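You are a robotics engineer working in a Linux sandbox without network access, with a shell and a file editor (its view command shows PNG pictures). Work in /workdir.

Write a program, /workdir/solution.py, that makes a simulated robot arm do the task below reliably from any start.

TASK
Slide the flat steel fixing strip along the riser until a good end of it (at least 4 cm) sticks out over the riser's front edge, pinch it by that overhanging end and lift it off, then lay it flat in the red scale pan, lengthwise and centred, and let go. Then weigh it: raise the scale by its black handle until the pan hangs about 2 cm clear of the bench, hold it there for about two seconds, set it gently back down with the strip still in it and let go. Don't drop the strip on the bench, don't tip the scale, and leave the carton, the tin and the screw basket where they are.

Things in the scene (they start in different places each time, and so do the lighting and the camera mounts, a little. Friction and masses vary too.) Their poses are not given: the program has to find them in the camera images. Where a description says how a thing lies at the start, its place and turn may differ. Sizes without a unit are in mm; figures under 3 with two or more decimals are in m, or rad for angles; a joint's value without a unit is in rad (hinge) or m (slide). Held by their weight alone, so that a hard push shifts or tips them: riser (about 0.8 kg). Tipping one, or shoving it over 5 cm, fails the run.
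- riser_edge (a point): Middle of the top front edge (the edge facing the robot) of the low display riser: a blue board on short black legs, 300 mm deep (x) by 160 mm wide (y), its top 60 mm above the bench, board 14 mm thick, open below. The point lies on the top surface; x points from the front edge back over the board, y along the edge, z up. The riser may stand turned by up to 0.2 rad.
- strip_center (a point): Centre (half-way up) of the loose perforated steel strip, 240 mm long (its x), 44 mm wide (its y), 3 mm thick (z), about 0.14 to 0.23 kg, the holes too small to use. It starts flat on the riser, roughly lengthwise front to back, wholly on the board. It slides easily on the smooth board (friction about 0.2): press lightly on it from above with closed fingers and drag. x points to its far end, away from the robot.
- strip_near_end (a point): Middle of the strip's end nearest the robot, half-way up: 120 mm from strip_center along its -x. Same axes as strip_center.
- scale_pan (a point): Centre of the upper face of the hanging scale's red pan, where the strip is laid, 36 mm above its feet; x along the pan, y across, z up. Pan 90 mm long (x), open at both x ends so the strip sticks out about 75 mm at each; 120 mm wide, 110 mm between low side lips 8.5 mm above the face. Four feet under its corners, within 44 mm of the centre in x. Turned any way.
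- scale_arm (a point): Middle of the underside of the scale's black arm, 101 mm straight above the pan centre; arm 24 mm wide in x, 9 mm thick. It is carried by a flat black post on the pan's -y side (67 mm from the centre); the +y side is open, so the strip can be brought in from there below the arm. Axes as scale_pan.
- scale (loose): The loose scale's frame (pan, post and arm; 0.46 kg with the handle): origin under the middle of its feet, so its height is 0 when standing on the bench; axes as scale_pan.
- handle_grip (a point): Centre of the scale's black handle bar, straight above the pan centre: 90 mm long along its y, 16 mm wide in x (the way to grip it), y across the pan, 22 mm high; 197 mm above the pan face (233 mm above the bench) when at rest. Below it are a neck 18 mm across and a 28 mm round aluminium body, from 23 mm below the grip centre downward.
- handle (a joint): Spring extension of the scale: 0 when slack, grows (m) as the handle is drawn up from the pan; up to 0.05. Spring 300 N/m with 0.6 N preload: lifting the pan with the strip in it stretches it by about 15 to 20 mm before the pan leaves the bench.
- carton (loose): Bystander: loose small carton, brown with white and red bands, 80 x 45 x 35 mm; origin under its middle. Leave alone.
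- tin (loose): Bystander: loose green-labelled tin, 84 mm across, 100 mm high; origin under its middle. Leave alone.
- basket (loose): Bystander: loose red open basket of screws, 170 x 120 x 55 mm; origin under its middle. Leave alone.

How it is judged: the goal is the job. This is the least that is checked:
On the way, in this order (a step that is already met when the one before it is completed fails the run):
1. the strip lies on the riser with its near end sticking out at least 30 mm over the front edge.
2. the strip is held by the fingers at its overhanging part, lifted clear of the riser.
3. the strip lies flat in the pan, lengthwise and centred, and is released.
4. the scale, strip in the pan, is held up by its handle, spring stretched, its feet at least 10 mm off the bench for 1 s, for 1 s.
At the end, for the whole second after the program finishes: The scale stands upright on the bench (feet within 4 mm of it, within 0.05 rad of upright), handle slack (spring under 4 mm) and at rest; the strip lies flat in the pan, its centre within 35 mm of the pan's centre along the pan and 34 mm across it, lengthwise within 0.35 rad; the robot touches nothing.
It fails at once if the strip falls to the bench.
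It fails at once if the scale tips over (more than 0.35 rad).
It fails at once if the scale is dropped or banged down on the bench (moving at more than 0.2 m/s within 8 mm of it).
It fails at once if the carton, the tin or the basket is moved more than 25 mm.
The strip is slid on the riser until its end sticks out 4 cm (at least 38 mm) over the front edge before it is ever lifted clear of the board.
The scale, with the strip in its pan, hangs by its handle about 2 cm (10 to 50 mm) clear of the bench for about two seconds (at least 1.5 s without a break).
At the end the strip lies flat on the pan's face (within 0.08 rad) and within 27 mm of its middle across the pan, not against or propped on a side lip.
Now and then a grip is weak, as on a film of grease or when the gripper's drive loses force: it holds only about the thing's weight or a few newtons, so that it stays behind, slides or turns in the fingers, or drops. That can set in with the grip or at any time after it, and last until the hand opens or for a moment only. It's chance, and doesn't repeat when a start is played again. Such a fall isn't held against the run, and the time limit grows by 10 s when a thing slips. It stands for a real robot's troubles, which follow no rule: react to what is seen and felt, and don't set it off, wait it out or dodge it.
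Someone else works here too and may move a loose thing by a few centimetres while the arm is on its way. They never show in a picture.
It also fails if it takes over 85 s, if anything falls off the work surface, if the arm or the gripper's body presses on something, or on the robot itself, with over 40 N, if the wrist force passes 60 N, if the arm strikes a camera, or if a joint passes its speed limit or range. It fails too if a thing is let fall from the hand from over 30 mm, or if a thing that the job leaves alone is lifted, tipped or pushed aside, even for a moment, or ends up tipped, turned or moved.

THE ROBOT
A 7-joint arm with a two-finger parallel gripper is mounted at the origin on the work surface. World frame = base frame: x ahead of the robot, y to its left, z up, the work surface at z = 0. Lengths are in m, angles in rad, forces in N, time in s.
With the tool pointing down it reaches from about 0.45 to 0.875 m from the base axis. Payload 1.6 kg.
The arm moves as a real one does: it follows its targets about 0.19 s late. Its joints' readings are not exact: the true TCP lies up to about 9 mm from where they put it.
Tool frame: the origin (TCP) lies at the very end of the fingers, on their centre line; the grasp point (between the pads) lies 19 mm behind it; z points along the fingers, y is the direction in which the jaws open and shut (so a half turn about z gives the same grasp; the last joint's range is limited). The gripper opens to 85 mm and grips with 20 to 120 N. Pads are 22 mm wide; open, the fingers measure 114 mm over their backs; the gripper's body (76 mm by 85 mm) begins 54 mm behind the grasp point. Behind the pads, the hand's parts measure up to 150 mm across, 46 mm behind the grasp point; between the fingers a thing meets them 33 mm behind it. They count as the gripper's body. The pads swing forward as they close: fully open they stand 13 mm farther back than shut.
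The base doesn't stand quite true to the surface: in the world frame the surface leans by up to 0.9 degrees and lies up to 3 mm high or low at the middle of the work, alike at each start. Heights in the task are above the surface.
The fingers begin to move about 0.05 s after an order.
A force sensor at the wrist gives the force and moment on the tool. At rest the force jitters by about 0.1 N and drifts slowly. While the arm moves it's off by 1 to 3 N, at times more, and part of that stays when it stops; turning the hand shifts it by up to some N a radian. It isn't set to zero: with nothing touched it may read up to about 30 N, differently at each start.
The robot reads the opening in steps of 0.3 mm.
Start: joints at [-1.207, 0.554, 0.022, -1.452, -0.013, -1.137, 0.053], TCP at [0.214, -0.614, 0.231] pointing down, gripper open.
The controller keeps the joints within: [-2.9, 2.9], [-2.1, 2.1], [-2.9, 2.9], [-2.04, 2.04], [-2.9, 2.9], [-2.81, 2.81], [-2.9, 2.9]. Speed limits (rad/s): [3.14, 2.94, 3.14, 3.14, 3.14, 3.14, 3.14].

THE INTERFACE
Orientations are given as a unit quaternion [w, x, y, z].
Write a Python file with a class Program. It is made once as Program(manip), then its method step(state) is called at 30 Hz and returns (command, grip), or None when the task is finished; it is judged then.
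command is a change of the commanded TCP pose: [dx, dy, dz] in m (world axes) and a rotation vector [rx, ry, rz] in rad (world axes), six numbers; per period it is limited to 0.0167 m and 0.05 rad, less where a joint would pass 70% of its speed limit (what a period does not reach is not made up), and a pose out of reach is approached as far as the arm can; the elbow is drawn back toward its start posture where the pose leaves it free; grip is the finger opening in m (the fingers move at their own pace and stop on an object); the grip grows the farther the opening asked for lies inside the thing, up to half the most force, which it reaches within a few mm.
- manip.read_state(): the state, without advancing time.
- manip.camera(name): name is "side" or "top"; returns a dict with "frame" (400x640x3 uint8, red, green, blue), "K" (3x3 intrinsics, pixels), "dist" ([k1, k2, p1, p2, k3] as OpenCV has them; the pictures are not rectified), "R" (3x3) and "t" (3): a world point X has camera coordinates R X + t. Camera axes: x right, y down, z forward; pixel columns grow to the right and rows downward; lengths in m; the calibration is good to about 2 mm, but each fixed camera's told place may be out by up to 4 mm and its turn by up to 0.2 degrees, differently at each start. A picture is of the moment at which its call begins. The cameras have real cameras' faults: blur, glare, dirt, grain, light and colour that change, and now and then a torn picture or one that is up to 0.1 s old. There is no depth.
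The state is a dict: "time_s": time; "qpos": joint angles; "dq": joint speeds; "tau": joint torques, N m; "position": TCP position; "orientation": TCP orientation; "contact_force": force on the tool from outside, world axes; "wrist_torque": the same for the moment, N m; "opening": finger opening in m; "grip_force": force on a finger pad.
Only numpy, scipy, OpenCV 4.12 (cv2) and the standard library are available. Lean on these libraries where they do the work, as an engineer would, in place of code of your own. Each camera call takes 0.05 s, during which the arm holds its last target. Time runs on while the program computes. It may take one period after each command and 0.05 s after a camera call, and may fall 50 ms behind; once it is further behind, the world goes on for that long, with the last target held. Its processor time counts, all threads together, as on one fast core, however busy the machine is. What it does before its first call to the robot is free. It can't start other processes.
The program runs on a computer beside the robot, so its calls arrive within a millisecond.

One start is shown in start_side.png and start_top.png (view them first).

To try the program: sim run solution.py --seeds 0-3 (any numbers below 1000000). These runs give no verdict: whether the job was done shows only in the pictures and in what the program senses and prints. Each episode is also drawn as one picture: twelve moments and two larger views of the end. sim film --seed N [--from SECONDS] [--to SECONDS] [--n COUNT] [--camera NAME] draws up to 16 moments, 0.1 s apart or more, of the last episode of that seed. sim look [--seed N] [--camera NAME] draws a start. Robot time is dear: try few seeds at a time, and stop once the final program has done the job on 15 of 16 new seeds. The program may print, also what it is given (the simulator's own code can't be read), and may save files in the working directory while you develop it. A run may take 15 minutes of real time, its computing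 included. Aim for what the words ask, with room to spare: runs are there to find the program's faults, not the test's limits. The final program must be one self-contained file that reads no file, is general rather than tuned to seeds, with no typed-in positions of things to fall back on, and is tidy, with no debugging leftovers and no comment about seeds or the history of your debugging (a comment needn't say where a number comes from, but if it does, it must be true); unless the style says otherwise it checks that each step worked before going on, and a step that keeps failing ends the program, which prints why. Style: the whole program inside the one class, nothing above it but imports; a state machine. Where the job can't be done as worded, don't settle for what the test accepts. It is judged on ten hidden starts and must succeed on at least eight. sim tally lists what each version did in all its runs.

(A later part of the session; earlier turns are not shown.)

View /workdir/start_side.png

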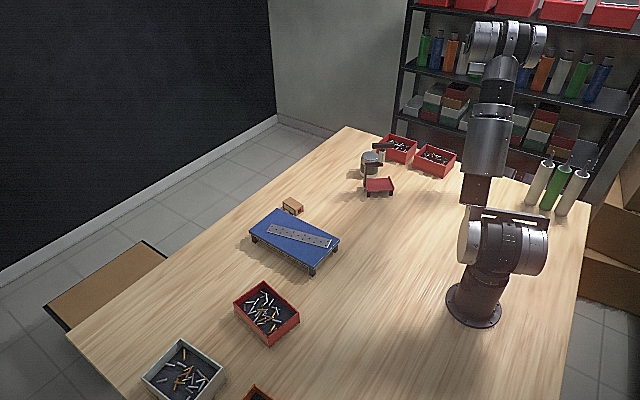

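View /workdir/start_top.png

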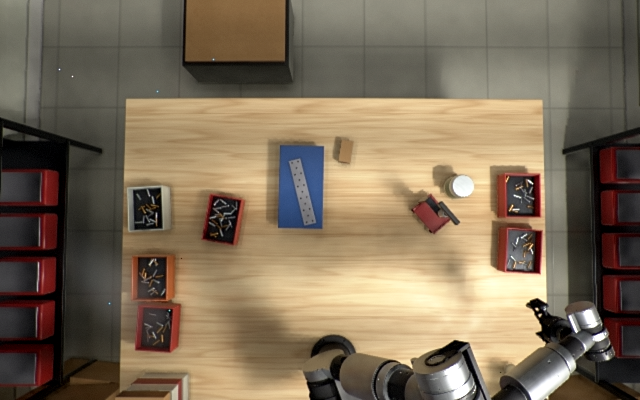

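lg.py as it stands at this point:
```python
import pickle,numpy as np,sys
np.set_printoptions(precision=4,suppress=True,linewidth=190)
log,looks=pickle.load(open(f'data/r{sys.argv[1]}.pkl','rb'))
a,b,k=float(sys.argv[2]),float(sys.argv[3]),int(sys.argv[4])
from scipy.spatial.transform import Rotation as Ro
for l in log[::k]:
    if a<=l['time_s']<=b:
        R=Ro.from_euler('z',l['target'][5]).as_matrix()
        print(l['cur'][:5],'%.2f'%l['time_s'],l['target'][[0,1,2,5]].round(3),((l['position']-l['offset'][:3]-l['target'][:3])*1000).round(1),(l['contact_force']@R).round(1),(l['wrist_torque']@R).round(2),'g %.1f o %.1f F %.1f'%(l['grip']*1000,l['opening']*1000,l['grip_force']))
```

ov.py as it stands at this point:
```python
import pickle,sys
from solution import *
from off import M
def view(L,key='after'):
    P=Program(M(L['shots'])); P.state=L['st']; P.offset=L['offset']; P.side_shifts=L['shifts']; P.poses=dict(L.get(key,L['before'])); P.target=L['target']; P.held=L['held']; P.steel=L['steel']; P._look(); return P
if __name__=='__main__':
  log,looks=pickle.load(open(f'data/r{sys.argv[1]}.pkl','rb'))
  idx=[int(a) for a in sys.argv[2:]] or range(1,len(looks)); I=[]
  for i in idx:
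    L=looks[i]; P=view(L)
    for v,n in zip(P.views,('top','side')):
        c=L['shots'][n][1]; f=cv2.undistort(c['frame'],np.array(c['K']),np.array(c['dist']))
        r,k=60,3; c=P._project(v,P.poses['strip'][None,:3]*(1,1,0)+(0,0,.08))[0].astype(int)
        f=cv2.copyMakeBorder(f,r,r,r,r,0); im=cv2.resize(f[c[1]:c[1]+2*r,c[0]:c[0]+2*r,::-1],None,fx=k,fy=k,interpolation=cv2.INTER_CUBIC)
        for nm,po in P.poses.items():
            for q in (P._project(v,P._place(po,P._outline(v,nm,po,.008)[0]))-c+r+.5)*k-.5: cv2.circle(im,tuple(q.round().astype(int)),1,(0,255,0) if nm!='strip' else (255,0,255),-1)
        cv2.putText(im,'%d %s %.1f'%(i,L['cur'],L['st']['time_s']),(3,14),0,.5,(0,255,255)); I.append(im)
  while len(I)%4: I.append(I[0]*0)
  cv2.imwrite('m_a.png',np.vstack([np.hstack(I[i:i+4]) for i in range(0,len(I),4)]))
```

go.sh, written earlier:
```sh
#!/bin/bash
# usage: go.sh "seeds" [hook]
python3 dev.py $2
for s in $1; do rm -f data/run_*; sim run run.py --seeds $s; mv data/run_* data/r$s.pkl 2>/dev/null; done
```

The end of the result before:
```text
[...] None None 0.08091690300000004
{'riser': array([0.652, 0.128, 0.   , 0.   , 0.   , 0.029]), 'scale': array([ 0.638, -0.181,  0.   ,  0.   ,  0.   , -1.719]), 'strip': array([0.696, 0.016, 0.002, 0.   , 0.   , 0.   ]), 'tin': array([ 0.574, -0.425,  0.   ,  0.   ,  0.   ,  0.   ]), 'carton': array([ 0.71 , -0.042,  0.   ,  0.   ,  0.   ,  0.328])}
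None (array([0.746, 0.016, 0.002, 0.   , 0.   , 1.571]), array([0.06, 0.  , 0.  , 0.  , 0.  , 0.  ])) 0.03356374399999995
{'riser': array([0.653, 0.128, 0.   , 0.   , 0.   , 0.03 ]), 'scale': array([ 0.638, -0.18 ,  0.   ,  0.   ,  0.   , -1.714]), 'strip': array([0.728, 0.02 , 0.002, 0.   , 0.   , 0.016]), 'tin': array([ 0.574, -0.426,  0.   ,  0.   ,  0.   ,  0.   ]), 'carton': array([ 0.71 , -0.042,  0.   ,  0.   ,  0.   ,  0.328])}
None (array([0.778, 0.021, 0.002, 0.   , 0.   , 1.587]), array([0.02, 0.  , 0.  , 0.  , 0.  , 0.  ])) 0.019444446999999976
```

```bash
cd /workdir; F="grep -v -e held -e drawn -e 1.run -e printed -e calib"
./go.sh "3" h_lean.py | $F; ./go.sh 2 h_weigh.py | $F; python3 lg.py 3 6.5 10 6 | cut -c1-150;  python3 lg.py 3 20 34 4 | grep pull | cut -c1-150 | tail -22
```

```text
seed 3: ran (89.98 s, 3.65 s of it while the program computed)
  peaks (forces smoothed over 0.04 s; joint_speed as a share of its limit): {'wrist_N': 18.04, 'joint_speed': 0.39}; upsets: ['scale was moved 25 mm at 3.7 s']
      0.0 s  > survey
      0.9 s  > slide
     10.8 s  > assess
     10.8 s     track scale True [-0.014  0.022  0.004]
     10.8 s     track strip True [ 0.006  0.002 -0.186]
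     11.4 s  > pinch
     12.2 s  pinch: the strip overhangs by 63 mm
     15.8 s  pinch: the strip did not come along
     15.8 s  > set_down
     15.8 s  set_down: letting go to take a new grip
     18.6 s  the strip is found at [0.549, 0.12, 0.061, 0.0, 0.0, 3.001]
     18.6 s  > pinch
     20.8 s  pinch: the strip overhangs by 71 mm
     24.8 s  > carry
    HOOK drop
     27.6 s  carry: the strip has slipped in the fingers
     27.6 s  > set_down
     27.6 s  set_down: letting go to take a new grip
     30.6 s  the strip is found at [0.777, 0.004, -0.001, 0.0, -0.033, 3.029]
     30.6 s  > pinch
     33.9 s     track strip True [-0.001  0.002 -0.05 ]
     39.1 s  pinch: missed, the fingers are 25 mm apart
     39.1 s  > set_down
     39.1 s  set_down: letting go to take a new grip
     43.0 s  the strip is found at [0.776, 0.004, -0.002, 0.0, -0.026, 2.953]
     43.0 s  > pinch
     51.5 s  pinch: missed, the fingers are 25 mm apart
     51.5 s  > set_down
     51.5 s  set_down: letting go to take a new grip
     55.5 s  the strip is found at [0.775, 0.004, -0.003, 0.0, -0.017, 2.857]
     55.5 s  > pinch
     64.0 s  pinch: missed, the fingers are 25 mm apart
     64.0 s  > set_down
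     64.0 s  set_down: letting go to take a new grip
     67.9 s  the strip is found at [0.772, 0.004, 0.002, 0.0, 0.0, 2.747]
     67.9 s  > pinch
     71.1 s     track strip True [-0.048  0.017  0.447]
     71.1 s  > pull_clear
     78.3 s  > assess
     78.7 s  > pinch
     80.9 s     track strip True [-0.036  0.     0.014]
     80.9 s  > pull_clear
     88.2 s  > assess
     88.2 s     track strip True [-0.042 -0.    -0.02 ]
     88.6 s  stopping: the step 'pinch' keeps failing
seed 2: stopped at 105.01 s: out of time (105.01 s, 3.69 s of it while the program computed)
  peaks (forces smoothed over 0.04 s; joint_speed as a share of its limit): {'wrist_N': 11.85, 'joint_speed': 0.68}; upsets: ['scale was moved 19 mm at 18.9 s']
      0.0 s  > survey
      0.8 s  > slide
     10.7 s  > assess
     11.2 s  > pinch
     11.2 s  pinch: the strip overhangs by 74 mm
     14.9 s  > carry
     19.4 s     track scale True [ 0.016 -0.009 -0.029]
     22.1 s  > lay
     24.8 s  lay: contact -3 mm from where it was expected
     27.4 s  > assess
     27.8 s  the strip lies +1 mm along, -3 mm across, -0.01 rad in the pan
     27.8 s  > weigh
    HOOK handle
     36.5 s  weigh: 0.4 N, feet 0 mm up: the handle has slipped
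     37.8 s  > assess
     37.8 s     track strip False [0. 0. 0.]
     39.7 s  the strip is found at [0.7, -0.23, 0.038, 0.0, -0.303, 2.62]
     40.4 s  > pinch
     44.0 s     track strip True [-0.013  0.001 -0.089]
     51.8 s  pinch: the strip did not come along
     51.8 s  > set_down
     51.8 s  set_down: letting go to take a new grip
     57.9 s  the strip is found at [0.697, -0.236, 0.03, 0.0, -0.295, 2.512]
     57.9 s  > pinch
     68.6 s  pinch: the strip did not come along
     68.6 s  > set_down
     68.6 s  set_down: letting go to take a new grip
     75.2 s  the strip is found at [0.694, -0.235, 0.03, 0.0, -0.298, 2.514]
     75.2 s  > pinch
     86.1 s  pinch: the strip did not come along
     86.1 s  > set_down
     86.1 s  set_down: letting go to take a new grip
     92.9 s  the strip is found at [0.693, -0.236, 0.031, 0.0, -0.296, 2.507]
     92.9 s  > pinch
    104.0 s  pinch: the strip did not come along
    104.0 s  > set_down
    104.0 s  set_down: letting go to take a new grip
slide 6.51 [ 0.657  0.1    0.063 -0.005] [-0.1 -0.   2.4] [2.  0.1 0.8] [-0.02 -0.04  0.01] g 0.0 o 0.0 F 0.0
slide 6.71 [ 0.657  0.1    0.061 -0.005] [-0.1 -0.   2.4] [2.  0.5 0.4] [ 0.   -0.02  0.01] g 0.0 o 0.0 F 0.0
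slide 6.91 [ 0.657  0.1    0.059 -0.005] [-0.1 -0.   2.4] [2.  0.1 0.3] [-0.   -0.01 -0.01] g 0.0 o 0.0 F 0.0
slide 7.11 [ 0.652  0.102  0.062 -0.003] [ 4.8 -1.4  0.7] [ 0.4 -0.2  7.2] [-0.    0.29 -0.01] g 0.0 o 0.0 F 3.5
slide 7.31 [0.639 0.106 0.062 0.001] [16.1 -4.6  0.6] [ 4.2 -1.5  8.3] [-0.17 -0.43  0.01] g 0.0 o -0.0 F 4.4
slide 7.51 [0.626 0.11  0.062 0.006] [17.1 -4.5  0.6] [ 4.8 -0.7  6.7] [-0.11 -0.35 -0.  ] g 0.0 o -0.0 F 3.5
slide 7.71 [0.612 0.114 0.063 0.01 ] [17.2 -4.4  0.6] [ 3.9 -0.8  7. ] [-0.11 -0.33 -0.01] g 0.0 o -0.0 F 3.4
slide 7.91 [0.599 0.118 0.063 0.014] [17.3 -4.4  0.6] [ 3.2 -0.9  7.4] [-0.1  -0.33  0.  ] g 0.0 o -0.0 F 3.5
slide 8.11 [0.585 0.122 0.063 0.019] [17.3 -4.3  0.6] [ 4.2 -1.2  7.9] [-0.11 -0.33 -0.01] g 0.0 o -0.0 F 3.5
slide 8.31 [0.572 0.126 0.063 0.023] [17.3 -4.3  0.6] [ 3.6 -0.8  7.7] [-0.09 -0.36  0.01] g 0.0 o -0.0 F 3.5
slide 8.51 [0.559 0.13  0.063 0.028] [17.4 -4.2  0.6] [ 4.4 -0.9  7.2] [-0.11 -0.35 -0.  ] g 0.0 o -0.0 F 3.6
slide 8.71 [0.55  0.133 0.063 0.03 ] [12.5 -2.7  0.6] [ 4.2 -0.4  6.6] [-0.1  -0.33  0.  ] g 0.0 o -0.0 F 3.4
slide 8.91 [0.55  0.133 0.063 0.03 ] [ 4.  -0.1  0.6] [ 3.2 -0.6  5.2] [-0.08 -0.26 -0.01] g 0.0 o -0.0 F 2.7
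slide 9.11 [0.55  0.133 0.064 0.03 ] [ 2.9  0.3 -0.3] [ 3.9 -0.1  5.3] [-0.06 -0.3   0.  ] g 0.0 o -0.0 F 2.7
slide 9.31 [0.55  0.133 0.073 0.03 ] [ 0.8  0.2 -8.6] [ 1.5 -0.3  0.1] [-0.01 -0.01  0.  ] g 0.0 o 0.0 F 0.0
slide 9.51 [0.55  0.133 0.075 0.03 ] [-1.  -0.2 -4. ] [ 2.7 -0.4  0.6] [-0.02 -0.03  0.  ] g 85.0 o 0.0 F 0.0
slide 9.71 [0.548 0.133 0.082 0.03 ] [ 1.3 -0.  -6.6] [ 1.8 -0.2  0.2] [ 0.01 -0.02  0.  ] g 85.0 o 20.9 F 0.0
slide 9.91 [0.53  0.132 0.092 0.03 ] [ 18.    0.6 -10.5] [ 2.9 -0.1  0.7] [-0.   -0.06 -0.01] g 85.0 o 50.7 F 0.0
```

```bash
cd /workdir; python3 lg.py 3 14 15.9 3 | cut -c1-150; echo; python3 lg.py 3 36 39.2 3 | cut -c1-150; echo; python3 lg.py 3 75.5 77.5 3 | cut -c1-150; echo; python3 lg.py 2 45 52 5 | cut -c1-150; python3 ov.py 3 8 9 10 13 14 15; cp m_a.png m_b.png; python3 ov.py 2 10 11 12 13; sim film --seed 2 --from 36.2 --to 37 --n 9
```

View /workdir/m_b.png

View /workdir/m_a.png

```text
pinch 14.09 [ 0.465  0.15   0.048 -0.166] [-0.2  0.3  5.6] [1.3 0.5 0. ] [-0.01 -0.02  0.02] g 85.0 o 85.1 F 0.0
pinch 14.19 [ 0.465  0.15   0.048 -0.166] [-0.2  0.1  2.3] [2.3 0.4 0. ] [-0.01 -0.04  0.01] g 85.0 o 85.1 F 0.0
pinch 14.29 [ 0.465  0.15   0.048 -0.166] [-0.3 -0.1  0.6] [ 2.3  0.6 -0.3] [-0.   -0.02 -0.01] g 79.7 o 85.1 F 0.0
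pinch 14.39 [ 0.465  0.15   0.048 -0.166] [-0.1 -0.1  0.2] [ 2.1  0.3 -0.1] [ 0.01 -0.03  0.01] g 71.7 o 78.3 F 0.0
pinch 14.49 [ 0.465  0.15   0.048 -0.166] [ 0.  -0.   0.2] [ 2.4  0.5 -0.1] [ 0.01 -0.03  0.01] g 63.7 o 70.5 F 0.0
pinch 14.59 [ 0.465  0.15   0.048 -0.166] [0.  0.  0.2] [ 2.1  0.5 -0.1] [ 0.   -0.01  0.01] g 55.7 o 62.3 F 0.0
pinch 14.69 [ 0.465  0.15   0.048 -0.166] [0.  0.1 0.2] [ 1.8  1.4 -0.1] [0.16 0.01 0.01] g 47.7 o 54.5 F 0.3
pinch 14.79 [ 0.465  0.15   0.048 -0.166] [0.  0.  0.2] [ 1.9  0.3 -0.2] [-0.03 -0.02 -0.  ] g 39.4 o 46.3 F 0.0
pinch 14.89 [ 0.465  0.15   0.048 -0.166] [0.1 0.  0.2] [ 1.7 -0.3  5.2] [-0.08 -0.08 -0.01] g 30.8 o 41.7 F 59.2
pinch 14.99 [ 0.465  0.15   0.048 -0.166] [0.1 0.  0.2] [ 1.9 -0.6  5.2] [-0.13 -0.06 -0.02] g 25.0 o 41.7 F 59.2
pinch 15.09 [ 0.465  0.15   0.048 -0.166] [0.  0.1 0.1] [ 1.4 -0.1  2.5] [-0.1   0.1  -0.01] g 25.0 o 41.7 F 60.8
pinch 15.19 [ 0.465  0.15   0.048 -0.166] [0.  0.1 0.1] [1.7 0.1 2.8] [-0.08  0.06 -0.  ] g 25.0 o 41.7 F 60.8
pinch 15.29 [ 0.465  0.15   0.049 -0.166] [ 0.   0.1 -0.4] [ 1.7 -0.   3.1] [-0.09  0.02  0.01] g 25.0 o 41.7 F 60.8
pinch 15.39 [ 0.465  0.15   0.053 -0.166] [ 0.   0.1 -4.7] [1.7 0.  3. ] [-0.08  0.02 -0.01] g 25.0 o 41.7 F 60.8
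pinch 15.49 [ 0.465  0.15   0.06  -0.166] [ -0.4   0.  -11.3] [3.  0.5 1.4] [-0.03 -0.15  0.01] g 25.0 o 41.7 F 60.7
pinch 15.59 [ 0.465  0.15   0.067 -0.166] [ -2.1  -0.4 -15.3] [ 1.6  0.6 -2.1] [0.01 0.02 0.01] g 25.0 o 41.7 F 60.4
pinch 15.69 [ 0.465  0.15   0.074 -0.166] [ -1.3  -0.7 -15.6] [ 2.9  0.4 -1.7] [0.01 0.02 0.02] g 25.0 o 41.7 F 59.7
set_d 15.79 [ 0.465  0.15   0.078 -0.166] [ -0.3  -0.4 -12.2] [ 2.8  0.6 -0.4] [ 0.   -0.02  0.01] g 25.0 o 35.8 F 0.0
set_d 15.89 [ 0.465  0.15   0.078 -0.166] [ 0.2 -0.1 -5.1] [ 2.3  0.1 -0. ] [ 0.   -0.02  0.02] g 31.4 o 26.6 F 0.0

pinch 36.02 [ 0.868 -0.009 -0.012 -0.163] [-0.8 -0.1  0.3] [2.2 0.7 0.3] [-0.02 -0.05  0.02] g 85.0 o 85.1 F 0.0
pinch 36.12 [ 0.868 -0.009 -0.013 -0.163] [-0.8 -0.1  0.3] [2.1 0.8 0.3] [ 0.01 -0.04  0.01] g 85.0 o 85.1 F 0.0
pinch 36.22 [ 0.868 -0.009 -0.014 -0.163] [-0.8 -0.1  0.3] [1.9 0.5 0.1] [ 0.   -0.05  0.  ] g 85.0 o 85.1 F 0.0
pinch 36.32 [ 0.868 -0.009 -0.014 -0.163] [-0.8 -0.1 -0. ] [0.8 0.5 5.4] [0.23 0.18 0.06] g 85.0 o 85.1 F 2.5
pinch 36.42 [ 0.868 -0.009 -0.013 -0.163] [-0.8 -0.1 -1.6] [-0.5  0.4  7.1] [0.28 0.38 0.11] g 85.0 o 85.1 F 3.4
pinch 36.52 [ 0.868 -0.009 -0.009 -0.163] [-0.7 -0.1 -5.4] [-1.7  0.2  7.9] [0.27 0.57 0.17] g 85.0 o 85.1 F 3.8
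pinch 36.62 [ 0.868 -0.009 -0.005 -0.163] [-0.8 -0.1 -9.1] [-0.1  0.3  2.7] [0.05 0.22 0.06] g 85.0 o 85.1 F 1.1
pinch 36.72 [ 0.868 -0.009 -0.003 -0.163] [-1.2 -0.  -9.7] [ 1.7  0.7 -0. ] [ 0.01 -0.06  0.01] g 85.0 o 85.1 F 0.0
pinch 36.82 [ 0.868 -0.009 -0.003 -0.163] [-1.2 -0.  -6.2] [2.  0.5 0.4] [ 0.01 -0.06  0.  ] g 85.0 o 85.1 F 0.0
pinch 36.92 [ 0.868 -0.009 -0.003 -0.163] [-0.9 -0.1 -3.2] [1.7 0.2 0.5] [ 0.   -0.04  0.  ] g 85.0 o 85.1 F 0.0
pinch 37.02 [ 0.868 -0.009 -0.003 -0.163] [-0.9 -0.1 -2.1] [2.4 0.7 0.3] [ 0.01 -0.04 -0.  ] g 85.0 o 85.1 F 0.0
pinch 37.12 [ 0.868 -0.009 -0.003 -0.163] [-0.9 -0.1 -2. ] [2.6 0.8 0. ] [-0.   -0.05  0.01] g 85.0 o 85.1 F 0.0
pinch 37.22 [ 0.868 -0.009 -0.003 -0.163] [-0.9 -0.1 -2. ] [2.5 0.8 0.3] [-0.01 -0.05  0.  ] g 85.0 o 85.1 F 0.0
pinch 37.32 [ 0.868 -0.009 -0.003 -0.163] [-0.9 -0.1 -1.9] [2.7 1.1 0.5] [ 0.02 -0.04  0.01] g 85.0 o 85.1 F 0.0
pinch 37.42 [ 0.868 -0.009 -0.003 -0.163] [-0.8 -0.1 -1.6] [2.4 0.8 0.5] [ 0.   -0.05  0.01] g 85.0 o 85.1 F 0.0
pinch 37.52 [ 0.868 -0.009 -0.003 -0.163] [-0.6 -0.1 -1.4] [2.9 0.7 0.4] [-0.   -0.05  0.01] g 79.7 o 85.1 F 0.0
pinch 37.62 [ 0.868 -0.009 -0.003 -0.163] [-0.3 -0.  -0.6] [ 2.6  0.4 -0.1] [ 0.03 -0.04  0.01] g 71.7 o 78.3 F 0.0
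pinch 37.72 [ 0.868 -0.009 -0.003 -0.163] [-0.1 -0.   0. ] [2.3 0.1 0.1] [ 0.   -0.04  0.01] g 63.7 o 70.5 F 0.0
pinch 37.82 [ 0.868 -0.009 -0.003 -0.163] [0.  0.  0.2] [ 2.1  0.4 -0.1] [ 0.   -0.05  0.  ] g 57.3 o 62.3 F 0.0
pinch 37.92 [ 0.868 -0.009 -0.003 -0.163] [0.1 0.1 0.3] [2.2 1.9 3.5] [ 0.35 -0.    0.03] g 54.3 o 56.6 F 1.9
pinch 38.02 [ 0.868 -0.009 -0.003 -0.163] [0.3 0.5 0.8] [2.2 1.7 5.3] [ 0.44 -0.04  0.02] g 51.3 o 53.7 F 2.7
pinch 38.12 [ 0.868 -0.009 -0.003 -0.163] [0.5 0.7 0.8] [2.1 2.4 5.7] [ 0.53 -0.06 -0.  ] g 50.3 o 51.5 F 3.1
pinch 38.22 [ 0.868 -0.009 -0.002 -0.163] [0.7 0.8 0.6] [2.2 2.9 9.4] [0.78 0.03 0.01] g 49.3 o 49.6 F 4.7
pinch 38.32 [ 0.868 -0.009 -0.002 -0.163] [0.7 0.7 0.6] [2.  1.3 4.1] [ 0.34 -0.04  0.01] g 47.3 o 49.3 F 1.9
pinch 38.42 [ 0.868 -0.009 -0.002 -0.163] [0.8 0.7 0.5] [2.5 2.5 5.9] [ 0.56 -0.12 -0.01] g 46.3 o 47.4 F 3.1
pinch 38.52 [ 0.868 -0.009 -0.001 -0.163] [0.8 0.6 0.3] [2.4 2.8 9.1] [ 0.71 -0.06  0.01] g 45.3 o 45.8 F 4.4
pinch 38.62 [ 0.868 -0.009 -0.001 -0.163] [0.8 0.4 0.5] [2.8 1.7 7.1] [ 0.55 -0.11 -0.02] g 40.3 o 44.7 F 3.4
pinch 38.72 [ 0.868 -0.009 -0.001 -0.163] [0.9 0.8 1.1] [ 2.2  5.5 14.2] [ 1.24  0.   -0.  ] g 31.1 o 39.0 F 7.5
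pinch 38.82 [ 0.868 -0.009 -0.001 -0.163] [1.2 1.  2. ] [ 1.9  5.1 13.7] [ 1.11 -0.03 -0.01] g 25.0 o 29.8 F 7.2
pinch 38.92 [ 0.868 -0.009 -0.001 -0.163] [1.4 1.1 2.3] [ 1.9  3.4 10.7] [ 0.78 -0.08 -0.  ] g 25.0 o 24.9 F 5.4
pinch 39.02 [ 0.868 -0.009 -0.001 -0.163] [1.4 1.1 2.3] [ 2.3  3.5 10.6] [ 0.74 -0.08 -0.  ] g 25.0 o 24.9 F 5.2
set_d 39.12 [ 0.868 -0.009 -0.001 -0.163] [1.4 1.1 2.3] [ 2.2  3.4 10.8] [ 0.7  -0.07  0.01] g 28.2 o 24.9 F 5.2

pull_ 75.56 [ 0.784  0.024  0.002 -1.518] [-9.4 -0.8  1.2] [-0.1 -1.7 14.5] [-0.92  0.19  0.03] g 0.0 o 0.0 F 7.2
pull_ 75.66 [ 0.791  0.024  0.002 -1.518] [-13.4  -1.3   1.2] [ 0.3 -0.9 12.9] [-0.79  0.08  0.03] g 0.0 o 0.0 F 6.3
pull_ 75.76 [ 0.798  0.025  0.002 -1.518] [-14.9  -1.6   1.1] [ 0.4 -1.9 15. ] [-0.9   0.05  0.03] g 0.0 o 0.0 F 7.4
pull_ 75.86 [ 0.805  0.025  0.002 -1.518] [-15.3  -1.7   0.9] [ 0.6 -2.5 14.5] [-0.92  0.02  0.02] g 0.0 o 0.0 F 7.7
pull_ 75.96 [ 0.811  0.025  0.002 -1.518] [-15.   -1.8   0.8] [ 0.7 -2.5 15.5] [-0.88  0.01  0.02] g 0.0 o 0.0 F 7.5
pull_ 76.06 [ 0.814  0.025  0.002 -1.518] [-11.1  -1.6   0.6] [ 0.4 -1.4 15.6] [-0.88  0.01  0.03] g 0.0 o 0.0 F 7.3
pull_ 76.16 [ 0.814  0.025  0.002 -1.518] [-5.5 -1.3  0.4] [-0.4 -1.1 17.1] [-0.98  0.04  0.03] g 0.0 o 0.0 F 8.5
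pull_ 76.26 [ 0.814  0.025  0.003 -1.518] [-2.4 -1.2  0.2] [ 0.3 -1.9 17.1] [-1.01  0.02  0.02] g 0.0 o 0.0 F 8.2
pull_ 76.36 [ 0.814  0.025  0.003 -1.518] [-1.3 -1.2  0.1] [ 0.3 -1.  14. ] [-0.84 -0.02  0.03] g 0.0 o 0.0 F 6.8
pull_ 76.46 [ 0.814  0.025  0.004 -1.518] [-1.1 -1.1 -0.9] [ 0.6 -1.2 12.7] [-0.84 -0.03  0.04] g 0.0 o 0.0 F 6.2
pull_ 76.56 [ 0.814  0.025  0.008 -1.518] [-1.1 -1.1 -4.9] [ 0.3 -1.3 14. ] [-0.84 -0.02  0.05] g 0.0 o 0.0 F 6.7
pull_ 76.66 [ 0.814  0.025  0.013 -1.518] [-1.1 -1.1 -9.5] [0.9 1.9 3.8] [-0.21 -0.16  0.  ] g 0.0 o 0.0 F 1.8
pull_ 76.76 [ 0.814  0.025  0.015 -1.518] [ -1.3  -0.2 -10.3] [-0.2  3.   0.2] [0.02 0.   0.04] g 0.0 o 0.0 F 0.0
pull_ 76.86 [ 0.814  0.025  0.015 -1.518] [-1.4  0.  -6.7] [0.6 2.6 0.6] [ 0.03 -0.01  0.03] g 0.0 o 0.0 F 0.0
pull_ 76.96 [ 0.814  0.025  0.017 -1.518] [-1.  -0.1 -5.8] [0.3 3.7 0.1] [ 0.04 -0.01  0.02] g 0.0 o 0.0 F 0.0
pull_ 77.06 [ 0.814  0.025  0.028 -1.518] [ -1.   -0.1 -14.9] [0.1 3.5 0.1] [ 0.05 -0.01  0.02] g 0.0 o 0.0 F 0.0
pull_ 77.16 [ 0.814  0.025  0.048 -1.518] [ -1.8  -0.1 -32. ] [-0.3  2.6 -1.2] [0.02 0.01 0.03] g 0.0 o 0.0 F 0.0
pull_ 77.26 [ 0.814  0.025  0.073 -1.518] [ -2.1  -0.1 -46.1] [ 1.4  4.  -1. ] [ 0.03 -0.    0.03] g 0.0 o 0.0 F 0.0
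pull_ 77.36 [ 0.814  0.025  0.094 -1.518] [ -1.3  -0.1 -47.9] [ 0.1  4.2 -1.2] [0.03 0.   0.03] g 0.0 o 0.0 F 0.0
pull_ 77.46 [ 0.814  0.025  0.106 -1.518] [ -0.1  -0.2 -36.5] [1.8 3.3 1.5] [ 0.05 -0.01  0.01] g 0.0 o 0.0 F 0.0

pinch 45.04 [ 0.764 -0.28   0.016 -0.596] [ 7.1 -0.4  8.7] [ 1.  -1.7 -9.2] [ 0.16 -0.18  0.01] g 85.0 o 85.1 F 0.0
pinch 45.21 [ 0.759 -0.28   0.01  -0.61 ] [ 5.8 -0.3  6.8] [ 0.2 -2.4 -8.7] [ 0.15 -0.18  0.01] g 85.0 o 85.1 F 0.0
pinch 45.38 [ 0.759 -0.28   0.009 -0.611] [ 1.3 -0.6  1.3] [ 0.7 -1.4 -9.8] [ 0.13 -0.18  0.01] g 85.0 o 85.1 F 0.0
pinch 45.54 [ 0.759 -0.28   0.009 -0.611] [ 0.1 -0.5  0.1] [ 1.4 -1.8 -9.3] [ 0.16 -0.16  0.03] g 85.0 o 85.1 F 0.0
pinch 45.71 [ 0.759 -0.28   0.007 -0.611] [-0.  -0.3  0.8] [ 1.3 -1.8 -8.9] [ 0.14 -0.18  0.01] g 85.0 o 85.1 F 0.0
pinch 45.88 [ 0.759 -0.28   0.006 -0.611] [ 0.2 -0.5  1.9] [ 1.1 -1.6 -9. ] [ 0.17 -0.19  0.01] g 85.0 o 85.1 F 0.0
pinch 46.04 [ 0.759 -0.28   0.004 -0.611] [ 0.1 -0.6  2.1] [ 1.4 -1.8 -9. ] [ 0.15 -0.17  0.02] g 85.0 o 85.1 F 0.0
pinch 46.21 [ 0.759 -0.28   0.003 -0.611] [-0.2 -0.5  1.2] [ 1.1 -1.  -9.1] [ 0.14 -0.18  0.  ] g 85.0 o 85.1 F 0.0
pinch 46.38 [ 0.759 -0.28   0.001 -0.611] [-0.4 -0.8  1. ] [ 0.8 -1.4 -9. ] [ 0.14 -0.17 -0.  ] g 85.0 o 85.1 F 0.0
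pinch 46.54 [ 0.759 -0.28  -0.    -0.611] [-0.3 -0.5  1. ] [ 0.8 -1.2 -9.5] [ 0.16 -0.17  0.01] g 85.0 o 85.1 F 0.0
pinch 46.71 [ 0.759 -0.28  -0.002 -0.611] [-0.3 -0.5  1. ] [ 0.7 -1.8 -9. ] [ 0.15 -0.19  0.01] g 85.0 o 85.1 F 0.0
pinch 46.88 [ 0.759 -0.28  -0.003 -0.611] [-0.2 -0.5  1. ] [ 1.1 -1.5 -9. ] [ 0.16 -0.18  0.  ] g 85.0 o 85.1 F 0.0
pinch 47.04 [ 0.759 -0.28  -0.005 -0.611] [-0.2 -0.5  1. ] [ 1.3 -1.3 -9. ] [ 0.13 -0.19  0.02] g 85.0 o 85.1 F 0.0
pinch 47.21 [ 0.759 -0.28  -0.006 -0.611] [-0.2 -0.5  1. ] [ 0.6 -1.6 -9.6] [ 0.16 -0.18  0.02] g 85.0 o 85.1 F 0.0
pinch 47.38 [ 0.759 -0.28  -0.008 -0.611] [-0.2 -0.5  1. ] [ 1.1 -1.9 -8.9] [ 0.14 -0.18  0.03] g 85.0 o 85.1 F 0.0
pinch 47.54 [ 0.759 -0.28  -0.009 -0.611] [-0.2 -0.5  1. ] [ 1.  -1.9 -9. ] [ 0.16 -0.18  0.02] g 85.0 o 85.1 F 0.0
pinch 47.71 [ 0.759 -0.28  -0.011 -0.611] [-0.2 -0.4  1. ] [ 1.2 -1.6 -8.8] [ 0.13 -0.16  0.01] g 85.0 o 85.1 F 0.0
pinch 47.88 [ 0.759 -0.28  -0.012 -0.611] [-0.2 -0.5  1. ] [ 0.7 -1.2 -8.8] [ 0.14 -0.18 -0.  ] g 85.0 o 85.1 F 0.0
pinch 48.04 [ 0.759 -0.28  -0.012 -0.611] [-0.2 -0.4 -0.3] [ 1.2 -1.2 -3.3] [0.39 0.07 0.01] g 85.0 o 85.1 F 2.8
pinch 48.21 [ 0.759 -0.28  -0.007 -0.611] [-0.2 -0.4 -5.4] [ 0.9 -1.4 -2.8] [0.38 0.15 0.03] g 85.0 o 85.1 F 3.1
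pinch 48.38 [ 0.759 -0.28  -0.002 -0.611] [-0.4 -0.4 -9.6] [ 0.9 -1.2 -9.3] [ 0.15 -0.17  0.01] g 85.0 o 85.1 F 0.0
pinch 48.54 [ 0.759 -0.28  -0.001 -0.611] [-0.5 -0.5 -4.2] [ 1.1 -1.8 -9.1] [ 0.14 -0.17  0.  ] g 85.0 o 85.1 F 0.0
pinch 48.71 [ 0.759 -0.28  -0.001 -0.611] [-0.3 -0.6 -1.4] [ 0.9 -1.3 -9.4] [ 0.14 -0.18  0.01] g 82.3 o 85.1 F 0.0
pinch 48.88 [ 0.759 -0.28  -0.001 -0.611] [-0.4 -0.5 -1.3] [ 0.8 -1.5 -9.6] [ 0.16 -0.18  0.  ] g 69.0 o 75.9 F 0.0
pinch 49.04 [ 0.759 -0.28  -0.001 -0.611] [-0.4 -0.4 -1.3] [ 0.9 -0.3 -9.6] [ 0.25 -0.22 -0.01] g 57.3 o 62.3 F 0.2
pinch 49.21 [ 0.759 -0.28  -0.001 -0.611] [-0.4 -0.4 -1.1] [ 1.  -1.1 -9.5] [ 0.19 -0.19 -0.  ] g 52.3 o 54.7 F 0.0
pinch 49.38 [ 0.759 -0.28  -0.001 -0.611] [-0.4 -0.6 -1. ] [ 1.2 -1.  -9.7] [ 0.17 -0.21  0.01] g 47.3 o 49.6 F 0.0
pinch 49.54 [ 0.759 -0.28  -0.001 -0.611] [-0.2 -0.2 -0.9] [ 2.8  2.  -6.7] [ 0.74 -0.25 -0.16] g 40.3 o 44.7 F 1.4
pinch 49.71 [ 0.759 -0.28  -0.001 -0.611] [ 0.2 -0.  -0.3] [ 0.9  0.1 -7.6] [ 0.4  -0.12 -0.06] g 25.0 o 41.7 F 60.3
pinch 49.88 [ 0.759 -0.28  -0.001 -0.611] [ 0.2 -0.  -0.3] [ 0.8  0.2 -7.7] [ 0.41 -0.11 -0.06] g 25.0 o 41.7 F 60.3
pinch 50.04 [ 0.759 -0.28  -0.001 -0.611] [ 0.1  0.  -0.8] [ 0.9  0.1 -7.6] [ 0.41 -0.11 -0.06] g 25.0 o 41.7 F 60.3
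pinch 50.21 [ 0.761 -0.281  0.008 -0.611] [-1.6  1.  -9.2] [ 1.4 -0.7 -9.7] [ 0.26 -0.26 -0.05] g 25.0 o 41.5 F 60.4
pinch 50.38 [ 0.761 -0.281  0.02  -0.611] [ -1.3   0.2 -17.3] [  0.7  -1.3 -10.6] [ 0.17 -0.41  0.02] g 25.0 o 41.5 F 60.6
pinch 50.54 [ 0.76  -0.281  0.031 -0.611] [ -0.9  -2.2 -17.4] [  0.7  -1.3 -11. ] [ 0.15 -0.36  0.02] g 25.0 o 41.5 F 60.6
pinch 50.71 [ 0.76  -0.281  0.043 -0.611] [ -0.3  -3.  -15.5] [  1.   -1.9 -11.5] [ 0.15 -0.32  0.02] g 25.0 o 41.5 F 60.6
pinch 50.88 [ 0.76  -0.28   0.055 -0.611] [ -0.3  -2.9 -15.4] [  0.8  -1.3 -11.7] [ 0.15 -0.29 -0.  ] g 25.0 o 41.5 F 60.6
pinch 51.04 [ 0.76  -0.28   0.066 -0.611] [ -0.4  -2.9 -15.4] [  1.7  -1.  -10.3] [ 0.13 -0.25  0.01] g 25.0 o 41.5 F 60.6
pinch 51.21 [ 0.759 -0.28   0.078 -0.611] [ -0.4  -2.8 -15.4] [  0.6  -1.6 -11.3] [ 0.14 -0.21  0.01] g 25.0 o 41.5 F 60.6
pinch 51.38 [ 0.759 -0.28   0.084 -0.611] [-0.6 -2.7 -9.8] [  1.4  -1.6 -10.5] [ 0.14 -0.17  0.01] g 25.0 o 41.5 F 60.6
pinch 51.54 [ 0.759 -0.28   0.084 -0.611] [-0.4 -2.1 -1.2] [  0.8  -1.2 -10.5] [ 0.14 -0.13  0.03] g 25.0 o 41.5 F 60.6
pinch 51.71 [ 0.759 -0.28   0.084 -0.611] [-0.4 -0.9 -1.4] [  0.7  -2.  -10.7] [ 0.15 -0.13  0.01] g 25.0 o 41.5 F 60.6
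set_d 51.88 [ 0.759 -0.28   0.083 -0.611] [-0.5 -0.6 -0.5] [  0.3  -1.7 -10.7] [ 0.17 -0.14  0.  ] g 25.0 o 41.5 F 60.6
picture: /workdir/pics/part_2_2.png
```

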